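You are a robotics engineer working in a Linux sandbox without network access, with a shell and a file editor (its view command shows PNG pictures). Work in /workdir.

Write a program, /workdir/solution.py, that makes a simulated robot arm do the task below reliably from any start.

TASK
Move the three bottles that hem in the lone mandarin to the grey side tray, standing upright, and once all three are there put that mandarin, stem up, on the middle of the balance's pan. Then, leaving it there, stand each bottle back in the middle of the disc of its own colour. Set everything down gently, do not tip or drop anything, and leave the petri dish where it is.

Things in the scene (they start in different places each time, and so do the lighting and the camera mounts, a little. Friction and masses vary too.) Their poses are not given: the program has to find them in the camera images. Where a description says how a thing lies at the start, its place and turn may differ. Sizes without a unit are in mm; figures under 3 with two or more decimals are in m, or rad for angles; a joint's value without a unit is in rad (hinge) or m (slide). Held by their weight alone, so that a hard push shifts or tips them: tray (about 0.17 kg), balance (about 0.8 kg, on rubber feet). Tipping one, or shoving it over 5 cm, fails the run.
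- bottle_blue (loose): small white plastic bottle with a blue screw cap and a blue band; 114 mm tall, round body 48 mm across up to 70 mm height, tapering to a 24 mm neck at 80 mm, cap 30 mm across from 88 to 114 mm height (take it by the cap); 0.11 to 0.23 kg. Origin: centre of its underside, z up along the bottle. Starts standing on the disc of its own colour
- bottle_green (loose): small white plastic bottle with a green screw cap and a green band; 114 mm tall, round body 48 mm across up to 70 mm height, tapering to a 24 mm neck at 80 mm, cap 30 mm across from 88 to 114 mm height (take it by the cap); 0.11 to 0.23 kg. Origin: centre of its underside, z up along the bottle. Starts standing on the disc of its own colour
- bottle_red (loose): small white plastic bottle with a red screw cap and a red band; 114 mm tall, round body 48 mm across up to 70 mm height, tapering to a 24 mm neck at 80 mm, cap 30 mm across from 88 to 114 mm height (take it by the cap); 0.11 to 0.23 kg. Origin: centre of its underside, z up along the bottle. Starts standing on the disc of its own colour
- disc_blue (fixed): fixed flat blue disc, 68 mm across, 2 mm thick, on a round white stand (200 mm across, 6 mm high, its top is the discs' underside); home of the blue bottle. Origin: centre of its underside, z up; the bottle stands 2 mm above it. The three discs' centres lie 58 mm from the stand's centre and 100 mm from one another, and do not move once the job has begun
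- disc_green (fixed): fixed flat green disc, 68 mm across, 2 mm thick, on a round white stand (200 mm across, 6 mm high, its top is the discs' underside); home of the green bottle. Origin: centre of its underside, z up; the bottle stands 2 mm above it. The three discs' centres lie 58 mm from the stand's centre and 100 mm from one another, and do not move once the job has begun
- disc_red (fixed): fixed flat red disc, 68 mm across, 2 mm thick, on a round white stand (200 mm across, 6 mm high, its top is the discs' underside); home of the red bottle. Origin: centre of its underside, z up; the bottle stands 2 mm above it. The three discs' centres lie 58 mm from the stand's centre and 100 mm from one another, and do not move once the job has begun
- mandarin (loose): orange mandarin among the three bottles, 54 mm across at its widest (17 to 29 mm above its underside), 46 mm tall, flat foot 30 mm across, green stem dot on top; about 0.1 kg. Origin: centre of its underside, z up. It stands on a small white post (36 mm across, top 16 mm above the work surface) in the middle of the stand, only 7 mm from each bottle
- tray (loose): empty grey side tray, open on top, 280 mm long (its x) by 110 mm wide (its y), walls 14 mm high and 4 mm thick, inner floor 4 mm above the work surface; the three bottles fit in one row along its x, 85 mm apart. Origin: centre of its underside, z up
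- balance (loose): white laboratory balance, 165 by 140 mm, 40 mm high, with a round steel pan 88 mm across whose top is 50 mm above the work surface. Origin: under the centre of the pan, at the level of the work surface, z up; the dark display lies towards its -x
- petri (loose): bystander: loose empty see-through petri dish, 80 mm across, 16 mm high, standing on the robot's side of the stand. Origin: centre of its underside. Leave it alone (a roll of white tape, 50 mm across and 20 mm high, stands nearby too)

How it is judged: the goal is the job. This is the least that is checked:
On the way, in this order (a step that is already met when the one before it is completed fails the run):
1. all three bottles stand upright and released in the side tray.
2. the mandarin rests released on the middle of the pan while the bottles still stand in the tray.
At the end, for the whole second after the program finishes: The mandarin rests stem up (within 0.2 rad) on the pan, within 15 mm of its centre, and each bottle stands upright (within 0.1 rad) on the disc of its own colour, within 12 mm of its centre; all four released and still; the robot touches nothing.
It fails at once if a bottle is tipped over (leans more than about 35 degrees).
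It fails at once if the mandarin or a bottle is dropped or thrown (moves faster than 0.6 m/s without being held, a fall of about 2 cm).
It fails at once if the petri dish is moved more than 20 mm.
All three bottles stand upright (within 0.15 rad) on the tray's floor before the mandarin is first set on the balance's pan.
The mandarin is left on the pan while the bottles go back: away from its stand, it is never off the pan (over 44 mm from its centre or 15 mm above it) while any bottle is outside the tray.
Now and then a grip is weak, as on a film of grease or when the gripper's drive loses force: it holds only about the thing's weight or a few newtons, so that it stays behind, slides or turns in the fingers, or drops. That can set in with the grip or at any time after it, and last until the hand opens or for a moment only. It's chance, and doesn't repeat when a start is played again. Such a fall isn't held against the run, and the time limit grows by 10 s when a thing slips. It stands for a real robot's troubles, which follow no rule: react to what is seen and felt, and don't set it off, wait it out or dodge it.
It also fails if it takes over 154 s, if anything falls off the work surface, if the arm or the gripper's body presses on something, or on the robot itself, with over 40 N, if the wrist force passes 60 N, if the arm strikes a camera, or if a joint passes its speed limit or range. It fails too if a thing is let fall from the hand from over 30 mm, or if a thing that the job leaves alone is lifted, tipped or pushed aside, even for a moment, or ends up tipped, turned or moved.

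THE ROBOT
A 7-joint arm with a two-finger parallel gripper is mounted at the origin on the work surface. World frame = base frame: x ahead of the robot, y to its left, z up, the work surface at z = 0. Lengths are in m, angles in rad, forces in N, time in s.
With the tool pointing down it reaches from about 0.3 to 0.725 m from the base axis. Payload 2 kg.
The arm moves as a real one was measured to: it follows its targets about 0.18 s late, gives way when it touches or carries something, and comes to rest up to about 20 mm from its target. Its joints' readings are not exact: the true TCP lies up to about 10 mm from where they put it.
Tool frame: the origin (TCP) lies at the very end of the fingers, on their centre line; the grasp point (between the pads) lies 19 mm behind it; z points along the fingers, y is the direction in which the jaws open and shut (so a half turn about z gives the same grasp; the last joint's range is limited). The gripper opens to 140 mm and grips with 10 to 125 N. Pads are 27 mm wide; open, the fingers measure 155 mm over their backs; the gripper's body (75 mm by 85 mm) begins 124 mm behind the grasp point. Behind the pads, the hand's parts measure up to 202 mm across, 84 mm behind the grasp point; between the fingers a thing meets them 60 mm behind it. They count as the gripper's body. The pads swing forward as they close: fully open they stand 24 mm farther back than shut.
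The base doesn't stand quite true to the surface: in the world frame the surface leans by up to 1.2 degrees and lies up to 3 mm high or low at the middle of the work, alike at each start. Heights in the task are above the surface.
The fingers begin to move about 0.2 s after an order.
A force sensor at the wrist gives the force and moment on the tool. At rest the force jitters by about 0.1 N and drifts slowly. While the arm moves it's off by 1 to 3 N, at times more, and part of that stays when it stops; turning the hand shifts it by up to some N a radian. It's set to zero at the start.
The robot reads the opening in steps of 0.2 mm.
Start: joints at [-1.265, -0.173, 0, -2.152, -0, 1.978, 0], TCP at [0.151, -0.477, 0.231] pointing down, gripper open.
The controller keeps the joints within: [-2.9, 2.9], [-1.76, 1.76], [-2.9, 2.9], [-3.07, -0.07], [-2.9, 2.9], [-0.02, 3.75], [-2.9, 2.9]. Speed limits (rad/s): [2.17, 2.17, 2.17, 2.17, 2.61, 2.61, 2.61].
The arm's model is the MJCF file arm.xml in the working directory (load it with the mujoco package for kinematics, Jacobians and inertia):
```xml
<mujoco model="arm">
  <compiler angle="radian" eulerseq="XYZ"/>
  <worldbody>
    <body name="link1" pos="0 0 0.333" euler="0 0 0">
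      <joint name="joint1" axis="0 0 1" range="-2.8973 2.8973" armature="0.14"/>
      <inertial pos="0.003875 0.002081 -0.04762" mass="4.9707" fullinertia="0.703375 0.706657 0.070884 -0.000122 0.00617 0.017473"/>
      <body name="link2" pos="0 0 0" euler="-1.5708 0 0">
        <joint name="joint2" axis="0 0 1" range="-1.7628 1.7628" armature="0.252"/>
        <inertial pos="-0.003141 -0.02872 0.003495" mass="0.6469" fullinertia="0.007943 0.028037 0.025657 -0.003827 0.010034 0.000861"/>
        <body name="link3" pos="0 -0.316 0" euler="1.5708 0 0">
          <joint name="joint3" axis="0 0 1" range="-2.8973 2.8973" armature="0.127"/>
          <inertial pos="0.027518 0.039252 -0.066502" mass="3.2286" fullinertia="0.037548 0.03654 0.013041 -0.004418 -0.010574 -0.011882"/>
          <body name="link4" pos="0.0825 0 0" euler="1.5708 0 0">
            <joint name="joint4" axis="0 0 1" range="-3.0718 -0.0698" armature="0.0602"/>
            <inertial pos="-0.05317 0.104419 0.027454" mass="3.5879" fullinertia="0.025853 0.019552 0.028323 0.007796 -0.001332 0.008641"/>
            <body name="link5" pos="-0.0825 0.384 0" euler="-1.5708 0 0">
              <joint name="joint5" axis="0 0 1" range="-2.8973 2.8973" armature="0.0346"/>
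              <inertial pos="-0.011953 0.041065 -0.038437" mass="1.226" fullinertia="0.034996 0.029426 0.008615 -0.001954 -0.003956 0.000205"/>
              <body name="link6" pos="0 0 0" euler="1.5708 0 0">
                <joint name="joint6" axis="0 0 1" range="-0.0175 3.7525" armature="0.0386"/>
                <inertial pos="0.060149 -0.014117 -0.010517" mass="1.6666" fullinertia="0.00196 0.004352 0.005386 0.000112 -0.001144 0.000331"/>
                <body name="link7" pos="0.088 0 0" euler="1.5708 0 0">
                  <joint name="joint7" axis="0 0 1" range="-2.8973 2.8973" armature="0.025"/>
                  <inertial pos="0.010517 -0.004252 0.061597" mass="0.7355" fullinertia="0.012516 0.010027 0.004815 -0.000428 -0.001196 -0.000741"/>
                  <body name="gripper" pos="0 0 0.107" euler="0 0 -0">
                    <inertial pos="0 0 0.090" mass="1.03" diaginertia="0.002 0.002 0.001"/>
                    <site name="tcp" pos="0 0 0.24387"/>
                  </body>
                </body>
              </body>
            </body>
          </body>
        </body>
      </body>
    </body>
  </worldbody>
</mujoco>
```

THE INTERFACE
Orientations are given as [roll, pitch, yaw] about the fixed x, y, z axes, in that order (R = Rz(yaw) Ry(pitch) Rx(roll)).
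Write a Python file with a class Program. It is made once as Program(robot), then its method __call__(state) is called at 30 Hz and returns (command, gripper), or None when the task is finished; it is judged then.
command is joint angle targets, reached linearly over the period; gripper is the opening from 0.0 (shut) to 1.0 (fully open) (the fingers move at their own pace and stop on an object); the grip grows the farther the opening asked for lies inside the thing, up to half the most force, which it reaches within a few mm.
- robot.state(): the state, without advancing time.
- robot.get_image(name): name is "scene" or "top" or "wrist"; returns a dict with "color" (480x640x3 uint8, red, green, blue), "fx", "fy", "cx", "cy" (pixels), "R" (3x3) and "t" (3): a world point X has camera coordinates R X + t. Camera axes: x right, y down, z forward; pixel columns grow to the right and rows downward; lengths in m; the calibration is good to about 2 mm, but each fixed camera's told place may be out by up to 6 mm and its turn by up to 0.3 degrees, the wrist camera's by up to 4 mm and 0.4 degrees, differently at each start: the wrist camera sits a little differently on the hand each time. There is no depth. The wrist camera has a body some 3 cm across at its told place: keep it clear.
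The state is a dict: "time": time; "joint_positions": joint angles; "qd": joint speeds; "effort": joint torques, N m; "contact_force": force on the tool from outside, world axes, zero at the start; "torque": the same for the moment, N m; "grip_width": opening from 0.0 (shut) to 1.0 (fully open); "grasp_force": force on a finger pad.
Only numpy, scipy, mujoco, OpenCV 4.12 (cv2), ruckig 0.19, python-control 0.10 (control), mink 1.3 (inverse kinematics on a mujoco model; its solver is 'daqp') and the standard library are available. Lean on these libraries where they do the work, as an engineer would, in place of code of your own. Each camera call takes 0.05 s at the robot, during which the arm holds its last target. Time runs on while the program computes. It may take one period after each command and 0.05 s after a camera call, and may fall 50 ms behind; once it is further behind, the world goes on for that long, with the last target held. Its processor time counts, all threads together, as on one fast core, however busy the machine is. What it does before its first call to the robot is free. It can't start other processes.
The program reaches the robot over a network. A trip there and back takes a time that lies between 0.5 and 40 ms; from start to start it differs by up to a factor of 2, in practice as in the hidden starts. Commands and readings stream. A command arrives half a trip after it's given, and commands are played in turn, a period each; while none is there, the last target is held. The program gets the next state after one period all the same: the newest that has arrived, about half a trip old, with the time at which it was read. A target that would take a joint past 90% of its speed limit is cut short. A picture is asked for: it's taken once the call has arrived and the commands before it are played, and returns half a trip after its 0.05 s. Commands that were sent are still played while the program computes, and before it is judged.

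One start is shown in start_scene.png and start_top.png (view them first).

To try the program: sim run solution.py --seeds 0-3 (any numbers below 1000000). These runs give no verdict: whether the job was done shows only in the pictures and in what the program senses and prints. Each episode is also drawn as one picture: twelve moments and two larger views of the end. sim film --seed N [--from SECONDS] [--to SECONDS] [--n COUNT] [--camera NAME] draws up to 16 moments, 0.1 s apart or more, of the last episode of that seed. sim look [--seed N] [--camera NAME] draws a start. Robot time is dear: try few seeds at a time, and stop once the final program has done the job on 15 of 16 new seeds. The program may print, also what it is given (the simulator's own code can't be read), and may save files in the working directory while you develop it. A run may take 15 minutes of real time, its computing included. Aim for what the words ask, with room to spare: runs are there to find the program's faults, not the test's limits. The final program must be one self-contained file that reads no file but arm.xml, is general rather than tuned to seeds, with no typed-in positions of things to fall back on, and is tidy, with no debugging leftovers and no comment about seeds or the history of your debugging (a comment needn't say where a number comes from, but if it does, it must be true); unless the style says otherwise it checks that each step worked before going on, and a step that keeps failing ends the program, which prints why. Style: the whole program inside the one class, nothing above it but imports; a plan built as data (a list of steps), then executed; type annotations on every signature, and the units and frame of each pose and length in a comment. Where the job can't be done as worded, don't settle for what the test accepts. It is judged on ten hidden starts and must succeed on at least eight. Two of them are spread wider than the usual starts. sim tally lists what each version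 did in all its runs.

View /workdir/start_scene.png

View /workdir/start_top.png

```bash
cd /workdir; ls -la; sim --help; sim run --help; sim look --help; nproc; python -V
```

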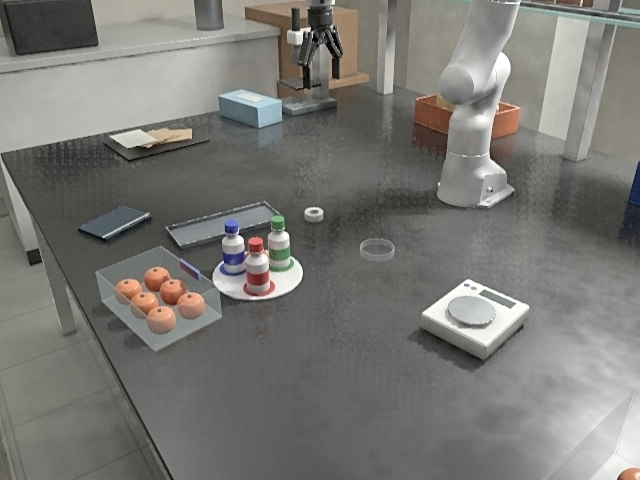

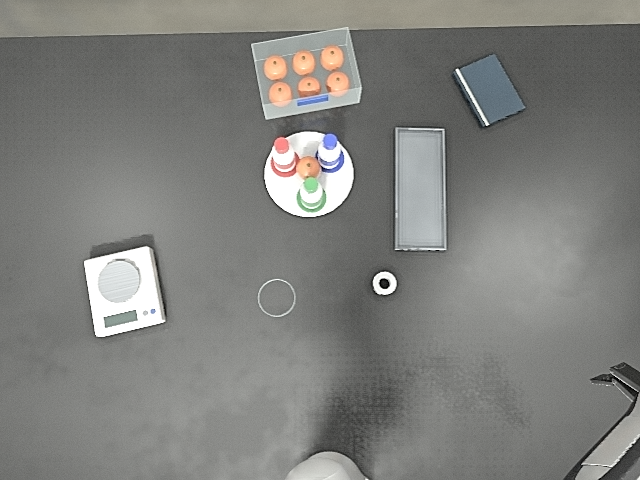

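```text
total 828
drwxr-xr-x  3 agent agent   4096 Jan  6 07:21 .
drwxr-xr-x 23 root  root    4096 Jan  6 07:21 ..
-rw-r--r--  1 agent agent   2534 Jan  1  1970 arm.xml
drwxr-xr-x  2 agent agent   4096 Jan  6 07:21 pics
-rw-r--r--  1 agent agent 415435 Jan  1  1970 start_scene.png
-rw-r--r--  1 agent agent 412854 Jan  1  1970 start_top.png
usage: sim [-h] {run,look,film,tally} ...

positional arguments:
  {run,look,film,tally}

options:
  -h, --help            show this help message and exit
usage: sim run [-h] [--seeds SEEDS] [--film] program

positional arguments:
  program

options:
  -h, --help     show this help message and exit
  --seeds SEEDS
  --film
usage: sim look [-h] [--seed SEED] [--camera CAMERA]

options:
  -h, --help       show this help message and exit
  --seed SEED
  --camera CAMERA
4
Python 3.13.15
```

```bash
cd /workdir; for s in 1 2 3 4 5 6; do sim look --seed $s --camera top; done; sim look --seed 1 --camera wrist; sim look --seed 1; ls pics; sim film --help; sim tally
```

```text
picture: /workdir/pics/look_1.png
picture: /workdir/pics/look_2.png
picture: /workdir/pics/look_3.png
picture: /workdir/pics/look_4.png
picture: /workdir/pics/look_5.png
picture: /workdir/pics/look_6.png
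picture: /workdir/pics/look_7.png
picture: /workdir/pics/look_8.png
look_1.png
look_2.png
look_3.png
look_4.png
look_5.png
look_6.png
look_7.png
look_8.png
usage: sim film [-h] [--seed SEED] [--from START] [--to STOP] [--n N]
                [--camera CAMERA]

options:
  -h, --help       show this help message and exit
  --seed SEED
  --from START
  --to STOP
  --n N
  --camera CAMERA
no runs yet
```

```bash
cd /workdir; python -c "
import cv2,numpy as np
im=[cv2.imread(f'pics/look_{i}.png') for i in range(1,9)]
print([i.shape for i in im])
cv2.imwrite('m.png',np.vstack([np.hstack(im[0:3]),np.hstack(im[3:6])]))
cv2.imwrite('m2.png',np.hstack(im[6:8]))
"
```

View /workdir/m.png

View /workdir/m2.png

```text
[(480, 640, 3), (480, 640, 3), (480, 640, 3), (480, 640, 3), (480, 640, 3), (480, 640, 3), (480, 640, 3), (480, 640, 3)]
```

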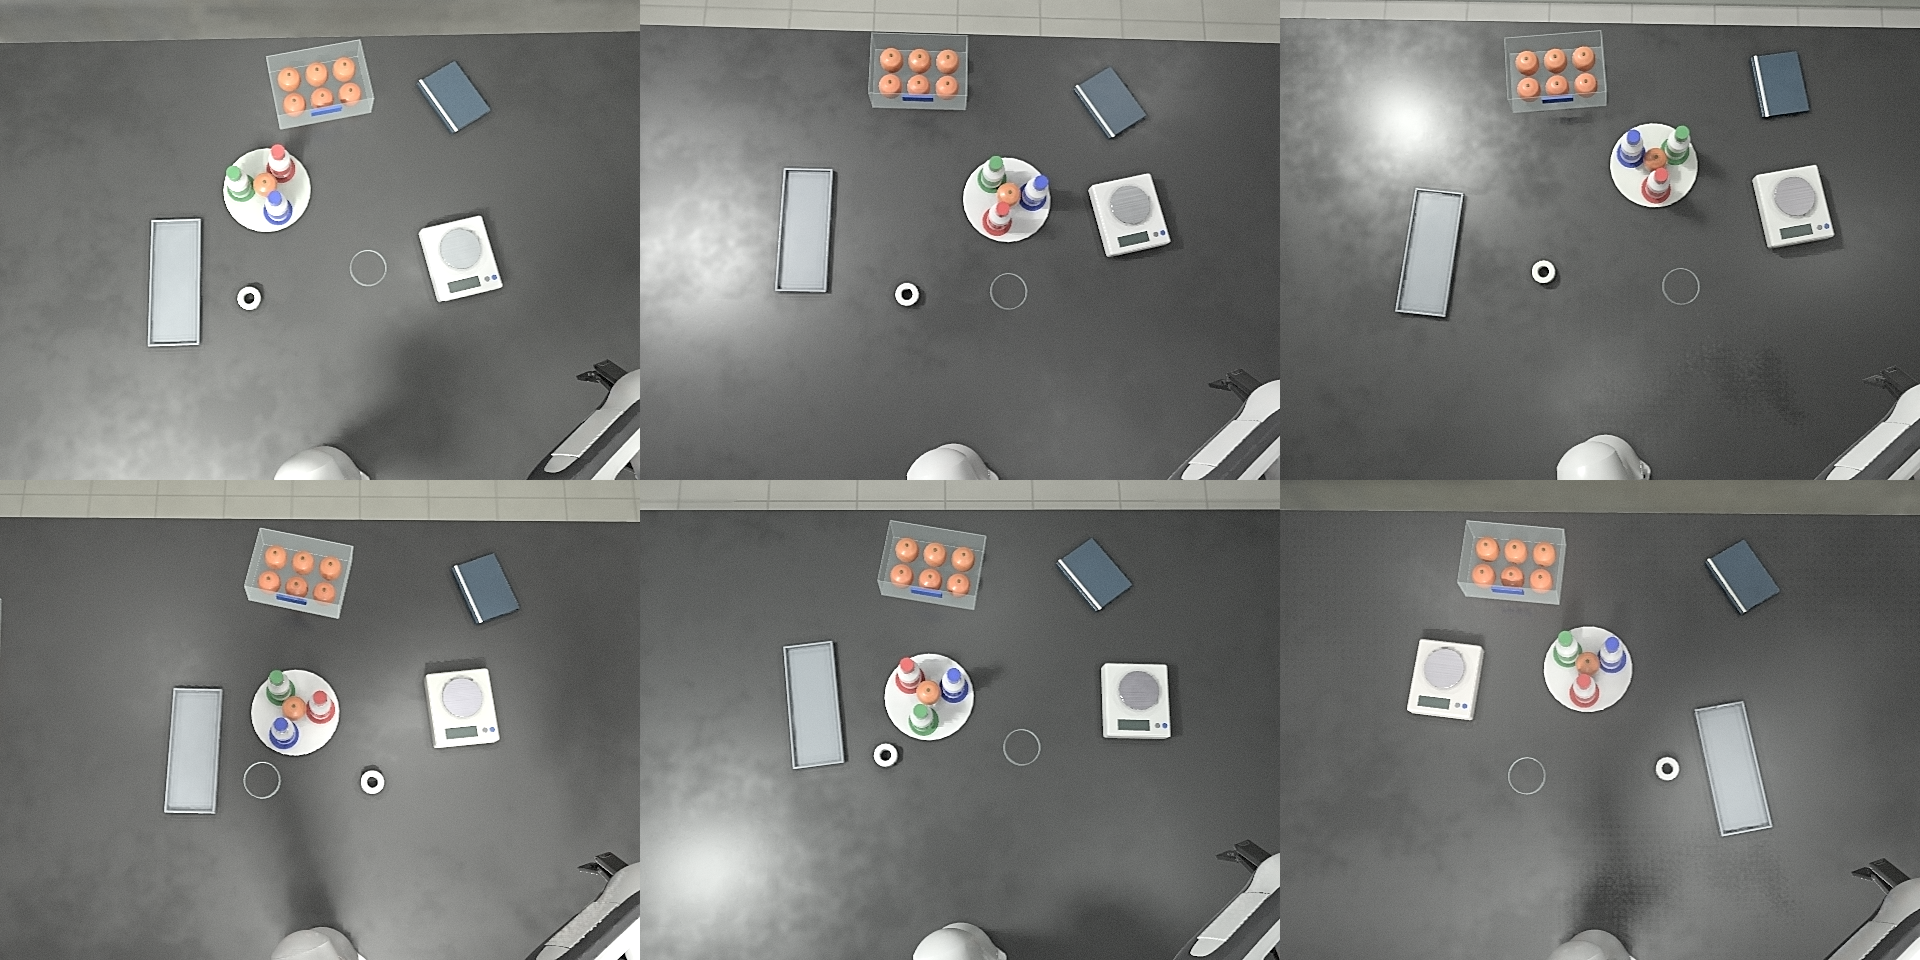

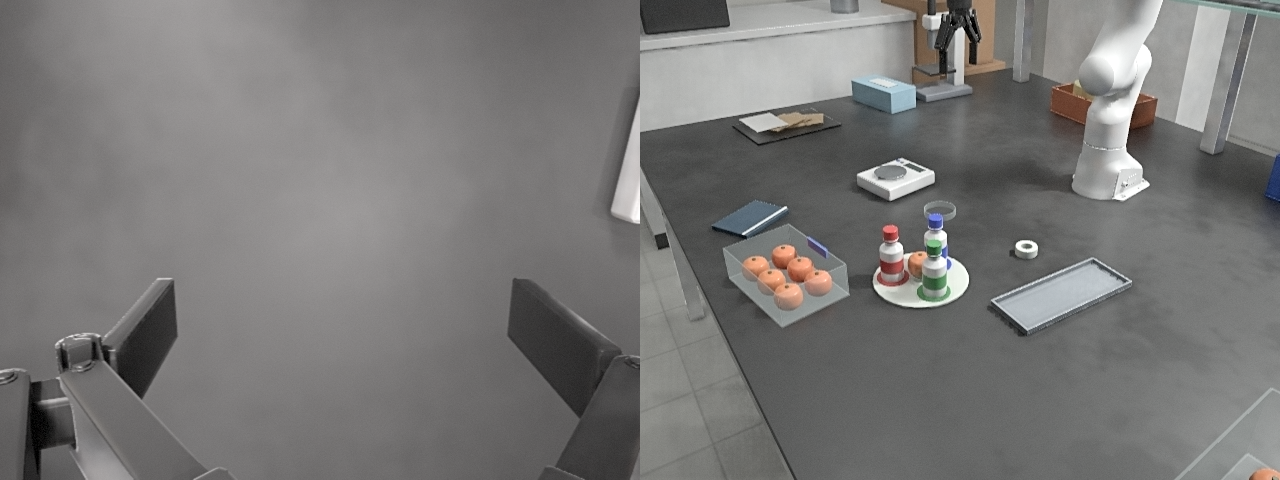

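```bash
cd /workdir; mkdir -p d; cat > probe.py <<'E'
import numpy as np, mujoco, cv2, pickle, time
from scipy.spatial.transform import Rotation as Rot
class Program:
    def __init__(s, robot):
        s.r=robot; s.m=mujoco.MjModel.from_xml_path('arm.xml'); s.d=mujoco.MjData(s.m)
        s.g=s.run(); s.log=[]; s.ims=[]; s.grip=1.0
    def fk(s,q):
        s.d.qpos[:]=q; mujoco.mj_kinematics(s.m,s.d); mujoco.mj_comPos(s.m,s.d)
        return s.d.site_xpos[0].copy(), s.d.site_xmat[0].reshape(3,3).copy()
    def ik(s,p,R,q):
        q=q.copy(); J=np.zeros((6,7))
        for i in range(10):
            p0,R0=s.fk(q); mujoco.mj_jacSite(s.m,s.d,J[:3],J[3:],0)
            e=np.r_[p-p0,Rot.from_matrix(R@R0.T).as_rotvec()]
            k=[0,1,3,4,5,6]; q[k]+=np.linalg.solve(J[:,k],e)
            if np.abs(e).max()<1e-5:break
        return q
    def down(s,y): return Rot.from_euler('xyz',[np.pi,0,y]).as_matrix()
    def __call__(s,st):
        s.st=st
        try: next(s.g)
        except StopIteration:
            pickle.dump((s.log,s.ims),open(f'd/p_{s.tag}.pkl','wb')); return None
        s.log.append(dict(st,cmd=s.q.copy(),g=s.grip)); return s.q,s.grip
    def snap(s,n,*cams):
        for c in cams: s.ims.append((n,c,s.r.get_image(c),s.r.state()))
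    def wait(s,T):
        for i in range(int(T*30)): yield
    def move(s,p,y,T):
        p0,y0=s.p,s.y; n=int(T*30); p=np.array(p)
        for i in range(1,n+1):
            u=i/n; u=u**3*(10-15*u+6*u*u)
            s.p=p0+(p-p0)*u; s.y=y0+(y-y0)*u; s.q=s.ik(s.p,s.down(s.y),s.q); yield
    def run(s):
        s.q=np.array(s.st['joint_positions']); s.p,R=s.fk(s.q); s.y=np.arctan2(R[1,0],R[0,0])
        s.snap('start','top','scene','wrist')
        s.tag=str(int(s.ims[0][2]['color'].sum())%10000); print(s.tag, s.st, s.y)
        for n,c,im,st in s.ims: print(c,{k:np.round(v,4) for k,v in im.items() if k!='color'}, -im['R'].T@im['t'])
        im=s.ims[2][2]; print('cam in tool',R.T@(-im['R'].T@im['t']-s.p),R.T@im['R'].T)
        im=s.ims[0][2]; h=cv2.cvtColor(im['color'],cv2.COLOR_RGB2HSV)
        mk=((h[...,0]>50)&(h[...,0]<80)&(h[...,1]>90)&(h[...,2]>70)); v,u=np.nonzero(mk)
        r=im['R'].T@np.array([(np.median(u)-im['cx'])/im['fx'],(np.median(v)-im['cy'])/im['fy'],1]); o=-im['R'].T@im['t']
        c=o+r*(0.06-o[2])/r[2]; print(c)
        for g in (0.6,0.4,0.2,0.0,0.5):
            s.grip=g; yield from s.wait(1.2); s.snap(f'g{g}','wrist')
        for p,y,T in [([c[0],c[1],.25],0,3),([c[0],c[1],.18],0,1),([c[0],c[1],.14],0,1),([c[0]+.005,c[1],.14],0,.5),([c[0],c[1]+.005,.14],0,.5),([c[0],c[1],.18],1.2,2),([c[0],c[1],.18],-1.2,3),([.5,.3,.18],0,2),([.5,-.3,.18],0,3)]:
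            yield from s.move(p,y,T); yield from s.wait(1.5); s.snap('m','wrist','top','scene')
            print(np.round((s.fk(s.st['joint_positions'])[0]-s.p)*1e3,1),np.round((s.st['joint_positions']-s.q)*1e3,1),np.round(s.st['contact_force'],2))
E
sim run probe.py --seeds 1-2; ls d
```

```text
seed 1: stopped at 6.42 s: the program stopped with an error, or used up its computing time (6.42 s)
  peaks (forces smoothed over 0.04 s; joint_speed as a share of its limit): {'wrist_N': 0.36, 'joint_speed': 0.01}
  printed:
    numpy/_core/fromnumeric.py:3860: RuntimeWarning: Mean of empty slice.
      return _methods._mean(a, axis=axis, dtype=dtype,
    numpy/_core/_methods.py:144: RuntimeWarning: invalid value encountered in scalar divide
      ret = ret.dtype.type(ret / rcount)
    numpy/linalg/_linalg.py:2431: RuntimeWarning: invalid value encountered in det
      r = _umath_linalg.det(a, signature=signature)
    Traceback (most recent call last):
      File "/workdir/probe.py", line 21, in __call__
        try: next(s.g)
             ~~~~^^^^^
      File "/workdir/probe.py", line 47, in run
        yield from s.move(p,y,T); yield from s.wait(1.5); s.snap('m','wrist','top','scene')
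        ^^^^^^^^^^^^^^^^^^^^^^^^
      File "/workdir/probe.py", line 33, in move
        s.p=p0+(p-p0)*u; s.y=y0+(y-y0)*u; s.q=s.ik(s.p,s.down(s.y),s.q); yield
                                              ~~~~^^^^^^^^^^^^^^^^^^^^^
      File "/workdir/probe.py", line 14, in ik
        e=np.r_[p-p0,Rot.from_matrix(R@R0.T).as_rotvec()]
                     ~~~~~~~~~~~~~~~^^^^^^^^
      File "scipy/spatial/transform/_rotation.pyx", line 1159, in scipy.spatial.transform._rotation.Rotation.from_matrix
    numpy.linalg.LinAlgError: SVD did not converge
    1311 {'time': 0.0, 'joint_positions': array([-1.26499926e+00, -1.64634941e-01,  8.89618129e-07, -2.15096160e+00,
           -2.06182081e-07,  1.97843052e+00, -1.97044185e-06]), 'qd': array([-0.00116088,  0.00028124,  0.00155786,  0.0017169 ,  0.00108404,
            0.0011901 ,  0.00034719]), 'effort': array([ 3.07996243e-01, -2.67336706e+01,  2.75826779e-01,  2.46530141e+01,
            7.00072340e-01,  2.76144941e+00, -1.19985390e-02]), 'contact_force': array([0., 0., 0.]), 'torque': array([ 0.00421545, -0.00964474,  0.0028535 ]), 'grasp_force': 0.0, 'grip_width': 0.9996142857142856} -1.26499509560206
    top {'fx': np.float64(534.3772), 'fy': np.float64(534.3772), 'cx': np.float64(317.8367), 'cy': np.float64(240.431), 'R': array([[-0.0199, -0.9998, -0.0064],
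           [-0.9835,  0.0207, -0.1797],
           [ 0.1798,  0.0027, -0.9837]]), 't': array([0.0218, 0.4982, 1.1162])} [0.28964444 0.0084391  1.18768025]
    scene {'fx': np.float64(586.5156), 'fy': np.float64(586.5156), 'cx': np.float64(313.4735), 'cy': np.float64(227.16), 'R': array([[-0.8349,  0.5501,  0.0201],
           [ 0.2555,  0.4196, -0.871 ],
           [-0.4876, -0.722 , -0.4908]]), 't': array([ 0.3969, -0.1125,  1.6153])} [1.14774455 0.99520932 0.68684778]
    wrist {'fx': np.float64(506.9178), 'fy': np.float64(506.9178), 'cx': np.float64(308.8778), 'cy': np.float64(231.4801), 'R': array([[ 0.9537,  0.3008,  0.    ],
           [ 0.2926, -0.9276,  0.2322],
           [ 0.0699, -0.2214, -0.9727]]), 't': array([ 0.0169, -0.5158,  0.3419])} [ 0.11088726 -0.40780008  0.4523285 ]
    cam in tool [-0.07895846  0.01702976 -0.22454966] [[ 2.34737846e-04  9.70800886e-01  2.39886607e-01]
     [-9.99999972e-01  2.34286044e-04  3.04007793e-05]
     [-2.66889809e-05 -2.39886608e-01  9.70800914e-01]]
    [nan nan nan]
seed 2: stopped at 6.42 s: the program stopped with an error, or used up its computing time (6.42 s)
  peaks (forces smoothed over 0.04 s; joint_speed as a share of its limit): {'wrist_N': 0.36, 'joint_speed': 0.01}
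  printed:
    numpy/_core/fromnumeric.py:3860: RuntimeWarning: Mean of empty slice.
      return _methods._mean(a, axis=axis, dtype=dtype,
    numpy/_core/_methods.py:144: RuntimeWarning: invalid value encountered in scalar divide
      ret = ret.dtype.type(ret / rcount)
    numpy/linalg/_linalg.py:2431: RuntimeWarning: invalid value encountered in det
      r = _umath_linalg.det(a, signature=signature)
    Traceback (most recent call last):
      File "/workdir/probe.py", line 21, in __call__
        try: next(s.g)
             ~~~~^^^^^
      File "/workdir/probe.py", line 47, in run
        yield from s.move(p,y,T); yield from s.wait(1.5); s.snap('m','wrist','top','scene')
        ^^^^^^^^^^^^^^^^^^^^^^^^
      File "/workdir/probe.py", line 33, in move
        s.p=p0+(p-p0)*u; s.y=y0+(y-y0)*u; s.q=s.ik(s.p,s.down(s.y),s.q); yield
                                              ~~~~^^^^^^^^^^^^^^^^^^^^^
      File "/workdir/probe.py", line 14, in ik
        e=np.r_[p-p0,Rot.from_matrix(R@R0.T).as_rotvec()]
                     ~~~~~~~~~~~~~~~^^^^^^^^
      File "scipy/spatial/transform/_rotation.pyx", line 1159, in scipy.spatial.transform._rotation.Rotation.from_matrix
    numpy.linalg.LinAlgError: SVD did not converge
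    9408 {'time': 0.0, 'joint_positions': array([-1.26499310e+00, -1.64634785e-01,  3.83193658e-06, -2.15095748e+00,
           -5.18344152e-06,  1.97843419e+00,  1.07838050e-06]), 'qd': array([ 9.17015858e-04,  8.42502272e-04,  8.82061093e-04, -5.25568674e-04,
            9.10383175e-04,  4.72336743e-04, -8.76428511e-05]), 'effort': array([  0.29985124, -26.78271674,   0.19596582,  24.58882439,
             0.66711298,   2.74455358,  -0.06895896]), 'contact_force': array([0., 0., 0.]), 'torque': array([ 0.00106165,  0.00553867, -0.00301657]), 'grasp_force': 0.0, 'grip_width': 0.9996142857142856} -1.264987114905208
    top {'fx': np.float64(534.3772), 'fy': np.float64(534.3772), 'cx': np.float64(317.8367), 'cy': np.float64(240.431), 'R': array([[ 0.0148, -0.9996,  0.0256],
           [-0.9844, -0.019 , -0.1749],
           [ 0.1753, -0.0226, -0.9843]]), 't': array([-0.0096,  0.5056,  1.1218])} [0.30115326 0.02538367 1.19285054]
    scene {'fx': np.float64(586.5156), 'fy': np.float64(586.5156), 'cx': np.float64(313.4735), 'cy': np.float64(227.16), 'R': array([[-0.8371,  0.547 , -0.0093],
           [ 0.2756,  0.4069, -0.8709],
           [-0.4726, -0.7316, -0.4913]]), 't': array([ 0.422 , -0.118 ,  1.6479])} [1.16462393 1.02273072 0.71079496]
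    wrist {'fx': np.float64(506.9178), 'fy': np.float64(506.9178), 'cx': np.float64(308.8778), 'cy': np.float64(231.4801), 'R': array([[ 0.9537,  0.3008,  0.    ],
           [ 0.2926, -0.9276,  0.2322],
           [ 0.0699, -0.2214, -0.9727]]), 't': array([ 0.0169, -0.5158,  0.3419])} [ 0.11089745 -0.40779724  0.4523328 ]
    cam in tool [-0.0789596   0.01702275 -0.22455229] [[ 2.42718551e-04  9.70802717e-01  2.39879190e-01]
     [-9.99999970e-01  2.43262466e-04  2.73416012e-05]
     [-3.18103024e-05 -2.39879189e-01  9.70802747e-01]]
    [nan nan nan]
seed 1 drawn, picture: /workdir/pics/film_2_1.png
seed 2 drawn, picture: /workdir/pics/film_2_2.png
2 run
```

```bash
cd /workdir; python -c "
import cv2,numpy as np
cs=[(267,190),(367,199),(374,165),(295,232),(289,216),(308,188)]
o=[];o2=[]
for i,(u,v) in enumerate(cs):
    im=cv2.imread(f'pics/look_{i+1}.png')[v-55:v+55,u-55:u+55]
    o.append(cv2.resize(im,None,fx=5,fy=5,interpolation=cv2.INTER_NEAREST))
    h=cv2.cvtColor(im,cv2.COLOR_BGR2HSV).reshape(-1,3)
    for lo,hi in((0,5),(5,20),(45,90),(100,130),(170,180)):
        k=h[(h[:,0]>=lo)&(h[:,0]<hi)&(h[:,1]>60)]
        if len(k):print(i,lo,len(k),np.percentile(k,[10,50,90],axis=0).T.tolist())
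cv2.imwrite('m.png',np.vstack([np.hstack(o[:3]),np.hstack(o[3:])]))
"
```

View /workdir/m.png

```text
0 0 480 [[1.0, 2.0, 3.0], [72.0, 102.0, 121.0], [132.0, 188.0, 252.10000000000002]]
0 5 426 [[8.0, 12.0, 15.0], [75.0, 101.0, 116.0], [187.5, 247.0, 255.0]]
0 45 221 [[56.0, 62.0, 63.0], [62.0, 71.0, 81.0], [154.0, 195.0, 221.0]]
0 100 407 [[115.0, 115.0, 116.0], [70.0, 104.0, 121.0], [167.0, 206.0, 250.0]]
1 0 503 [[0.0, 0.0, 1.0], [73.0, 115.0, 131.0], [122.0, 184.0, 229.8]]
1 5 415 [[8.0, 10.0, 13.0], [79.4, 111.0, 123.0], [168.4, 225.0, 244.0]]
1 45 220 [[59.900000000000006, 63.0, 64.0], [64.0, 74.0, 85.0], [97.7, 152.5, 185.0]]
1 100 427 [[116.0, 116.0, 118.0], [71.0, 116.0, 147.40000000000003], [80.6, 136.0, 217.40000000000003]]
1 170 6 [[173.5, 176.5, 177.5], [62.5, 65.5, 71.0], [109.5, 128.0, 134.5]]
2 0 524 [[1.0, 2.0, 3.0], [72.0, 107.0, 126.0], [112.0, 171.0, 222.0]]
2 5 412 [[8.0, 10.0, 12.0], [93.0, 116.0, 131.0], [133.0, 180.5, 203.90000000000003]]
2 45 290 [[56.0, 62.0, 64.0], [64.0, 75.0, 86.0], [84.9, 114.0, 185.0]]
2 100 407 [[115.0, 116.0, 118.0], [71.6, 111.0, 133.0], [81.0, 156.0, 219.0]]
2 170 6 [[172.5, 177.5, 178.5], [63.5, 68.0, 70.0], [96.0, 103.5, 129.0]]
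3 0 445 [[1.0, 1.0, 2.0], [71.0, 109.0, 127.0], [148.0, 190.0, 216.0]]
3 5 472 [[9.0, 10.0, 12.0], [86.0, 112.0, 123.0], [162.1, 210.0, 234.0]]
3 45 214 [[59.3, 62.0, 63.0], [63.0, 74.0, 83.0], [93.6, 126.0, 171.0]]
3 100 429 [[116.0, 116.0, 117.0], [72.0, 117.0, 133.2], [120.80000000000001, 152.0, 197.2]]
4 0 450 [[0.0, 1.0, 2.0], [70.0, 103.0, 125.0], [122.9, 195.0, 238.0]]
4 5 489 [[8.0, 11.0, 12.0], [83.0, 109.0, 121.0], [156.8, 231.0, 254.0]]
4 45 300 [[63.0, 64.0, 64.0], [64.0, 75.0, 84.0], [106.9, 161.0, 194.0]]
4 100 441 [[115.0, 116.0, 116.0], [71.0, 122.0, 144.0], [91.0, 147.0, 227.0]]
4 170 3 [[179.0, 179.0, 179.0], [83.2, 88.0, 89.6], [113.4, 127.0, 130.2]]
5 0 453 [[1.0, 1.0, 2.0], [68.0, 97.0, 112.80000000000001], [160.0, 187.0, 222.0]]
5 5 435 [[8.0, 10.0, 12.0], [79.4, 102.0, 109.0], [158.4, 193.0, 214.0]]
5 45 137 [[62.0, 63.0, 63.0], [62.0, 70.0, 77.0], [147.0, 191.0, 195.0]]
5 100 371 [[116.0, 117.0, 117.0], [67.0, 101.0, 122.0], [127.0, 162.0, 213.0]]
```

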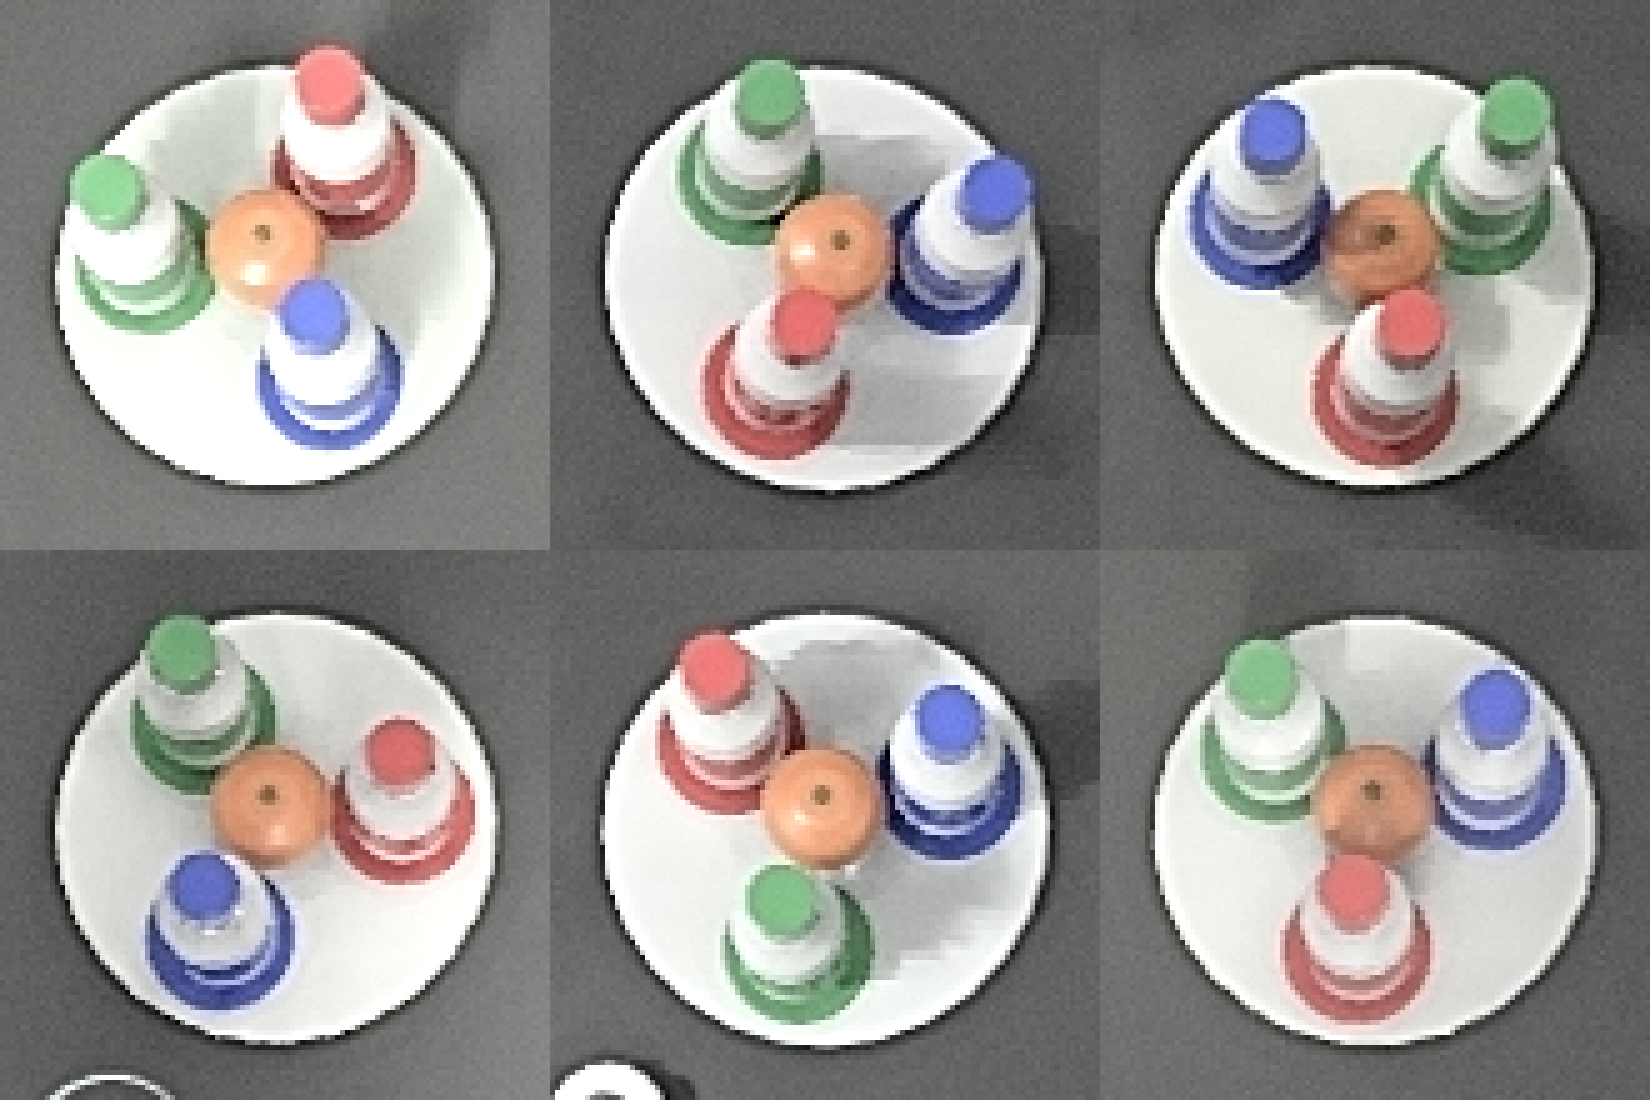

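```bash
cd /workdir; sed -i 's/h\[...,1\]>90/h[...,1]>55/; s/print(s.tag, s.st, s.y)/print(s.tag)/; /for n,c,im,st in s.ims: print/d' probe.py; sim run probe.py --seeds 1-2; ls d
```

```text
seed 1: ran (38.69 s, 0.07 s of it while the program computed)
  peaks (forces smoothed over 0.04 s; joint_speed as a share of its limit): {'wrist_N': 1.03, 'joint_speed': 0.57}
  printed:
    1311
    cam in tool [-0.07895846  0.01702976 -0.22454966] [[ 2.34737846e-04  9.70800886e-01  2.39886607e-01]
     [-9.99999972e-01  2.34286044e-04  3.04007793e-05]
     [-2.66889809e-05 -2.39886608e-01  9.70800914e-01]]
    [0.64108551 0.18837505 0.06      ]
    [ 2.1  0.5 -6.8] [ -5.7  -6.2   5.6 -29.    0.   34.   15. ] [ 0.07  0.42 -0.06]
    [-0.7 -0.2 -5.3] [ -5.7  21.7   5.6  22.9   0.  -19.5  15. ] [0.04 0.52 0.3 ]
    [-1.4 -0.3 -4. ] [ -5.7  17.3   5.6  20.    0.  -20.2  15. ] [0.08 0.43 0.15]
    [-6.4 -0.3 -4. ] [ -3.6   1.8   5.6  -3.8   0.  -11.9  16.3] [-0.01  0.73  0.22]
    [-2.6 -1.4 -4. ] [ -6.8  12.7   5.6  12.9   0.  -17.8   7. ] [0.23 0.3  0.05]
    [  5.3   3.6 -11.7] [ 0.4 18.3  2.5 -4.7  0.  31.5 16.9] [0.   0.85 0.15]
    [  5.9   2.2 -11.6] [  0.4  18.3   0.2  -4.3   0.   31.4 -19.6] [ 0.07  0.14 -0.01]
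    [ 2.9  0.3 -6.6] [ -2.6  36.1   0.5  35.6   0.  -22.9  14.1] [-0.03  0.41  0.09]
    [ 2.   0.7 -7.1] [  9.3  -1.2  -6.3 -23.1   0.   33.9  17.1] [0.04 0.64 0.34]
seed 2: ran (38.64 s)
  peaks (forces smoothed over 0.04 s; joint_speed as a share of its limit): {'wrist_N': 1.34, 'joint_speed': 0.57}
  printed:
    9408
    cam in tool [-0.0789596   0.01702275 -0.22455229] [[ 2.42718551e-04  9.70802717e-01  2.39879190e-01]
     [-9.99999970e-01  2.43262466e-04  2.73416012e-05]
     [-3.18103024e-05 -2.39879189e-01  9.70802747e-01]]
    [ 0.66935881 -0.07594934  0.06      ]
    [ 2.  -0.3 -6.8] [ -3.   -6.7   2.9 -29.7   0.   33.9  15.1] [-0.1  -0.16  0.08]
    [-0.7  0.  -5.4] [ -3.   22.1   2.9  23.6   0.  -19.8  15.1] [-0.07 -0.12  0.18]
    [-1.5  0.1 -4.1] [ -3.   17.6   2.9  20.5   0.  -20.4  15.1] [-0.13  0.16  0.28]
    [-6.5  0.1 -4.1] [ -3.8   1.3   2.9  -4.7   0.  -11.6  14.2] [-0.21  0.34 -0.01]
    [-1.  -0.6 -4.1] [ -4.   19.4   2.9  23.2   0.  -21.4   7.7] [-0.1  -0.03 -0.08]
    [  6.2   2.  -11.9] [ 3.3 18.4  0.6 -4.5  0.  30.5 17.6] [-0.32  0.14  0.07]
    [  6.3   0.4 -11.6] [  2.3  18.4  -0.7  -3.8   0.   30.5 -19. ] [ 0.13 -0.12  0.01]
    [-0.3  0.8 -5.8] [ -2.5  26.5   3.8  24.5   0.  -19.9  16.1] [0.06 0.19 0.14]
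    [ 2.   0.7 -7.1] [  9.2  -1.2  -6.3 -23.1   0.   33.9  17.1] [ 0.23  0.12 -0.01]
seed 1 drawn, picture: /workdir/pics/film_4_1.png
seed 2 drawn, picture: /workdir/pics/film_4_2.png
2 run
p_1311.pkl
p_9408.pkl
```

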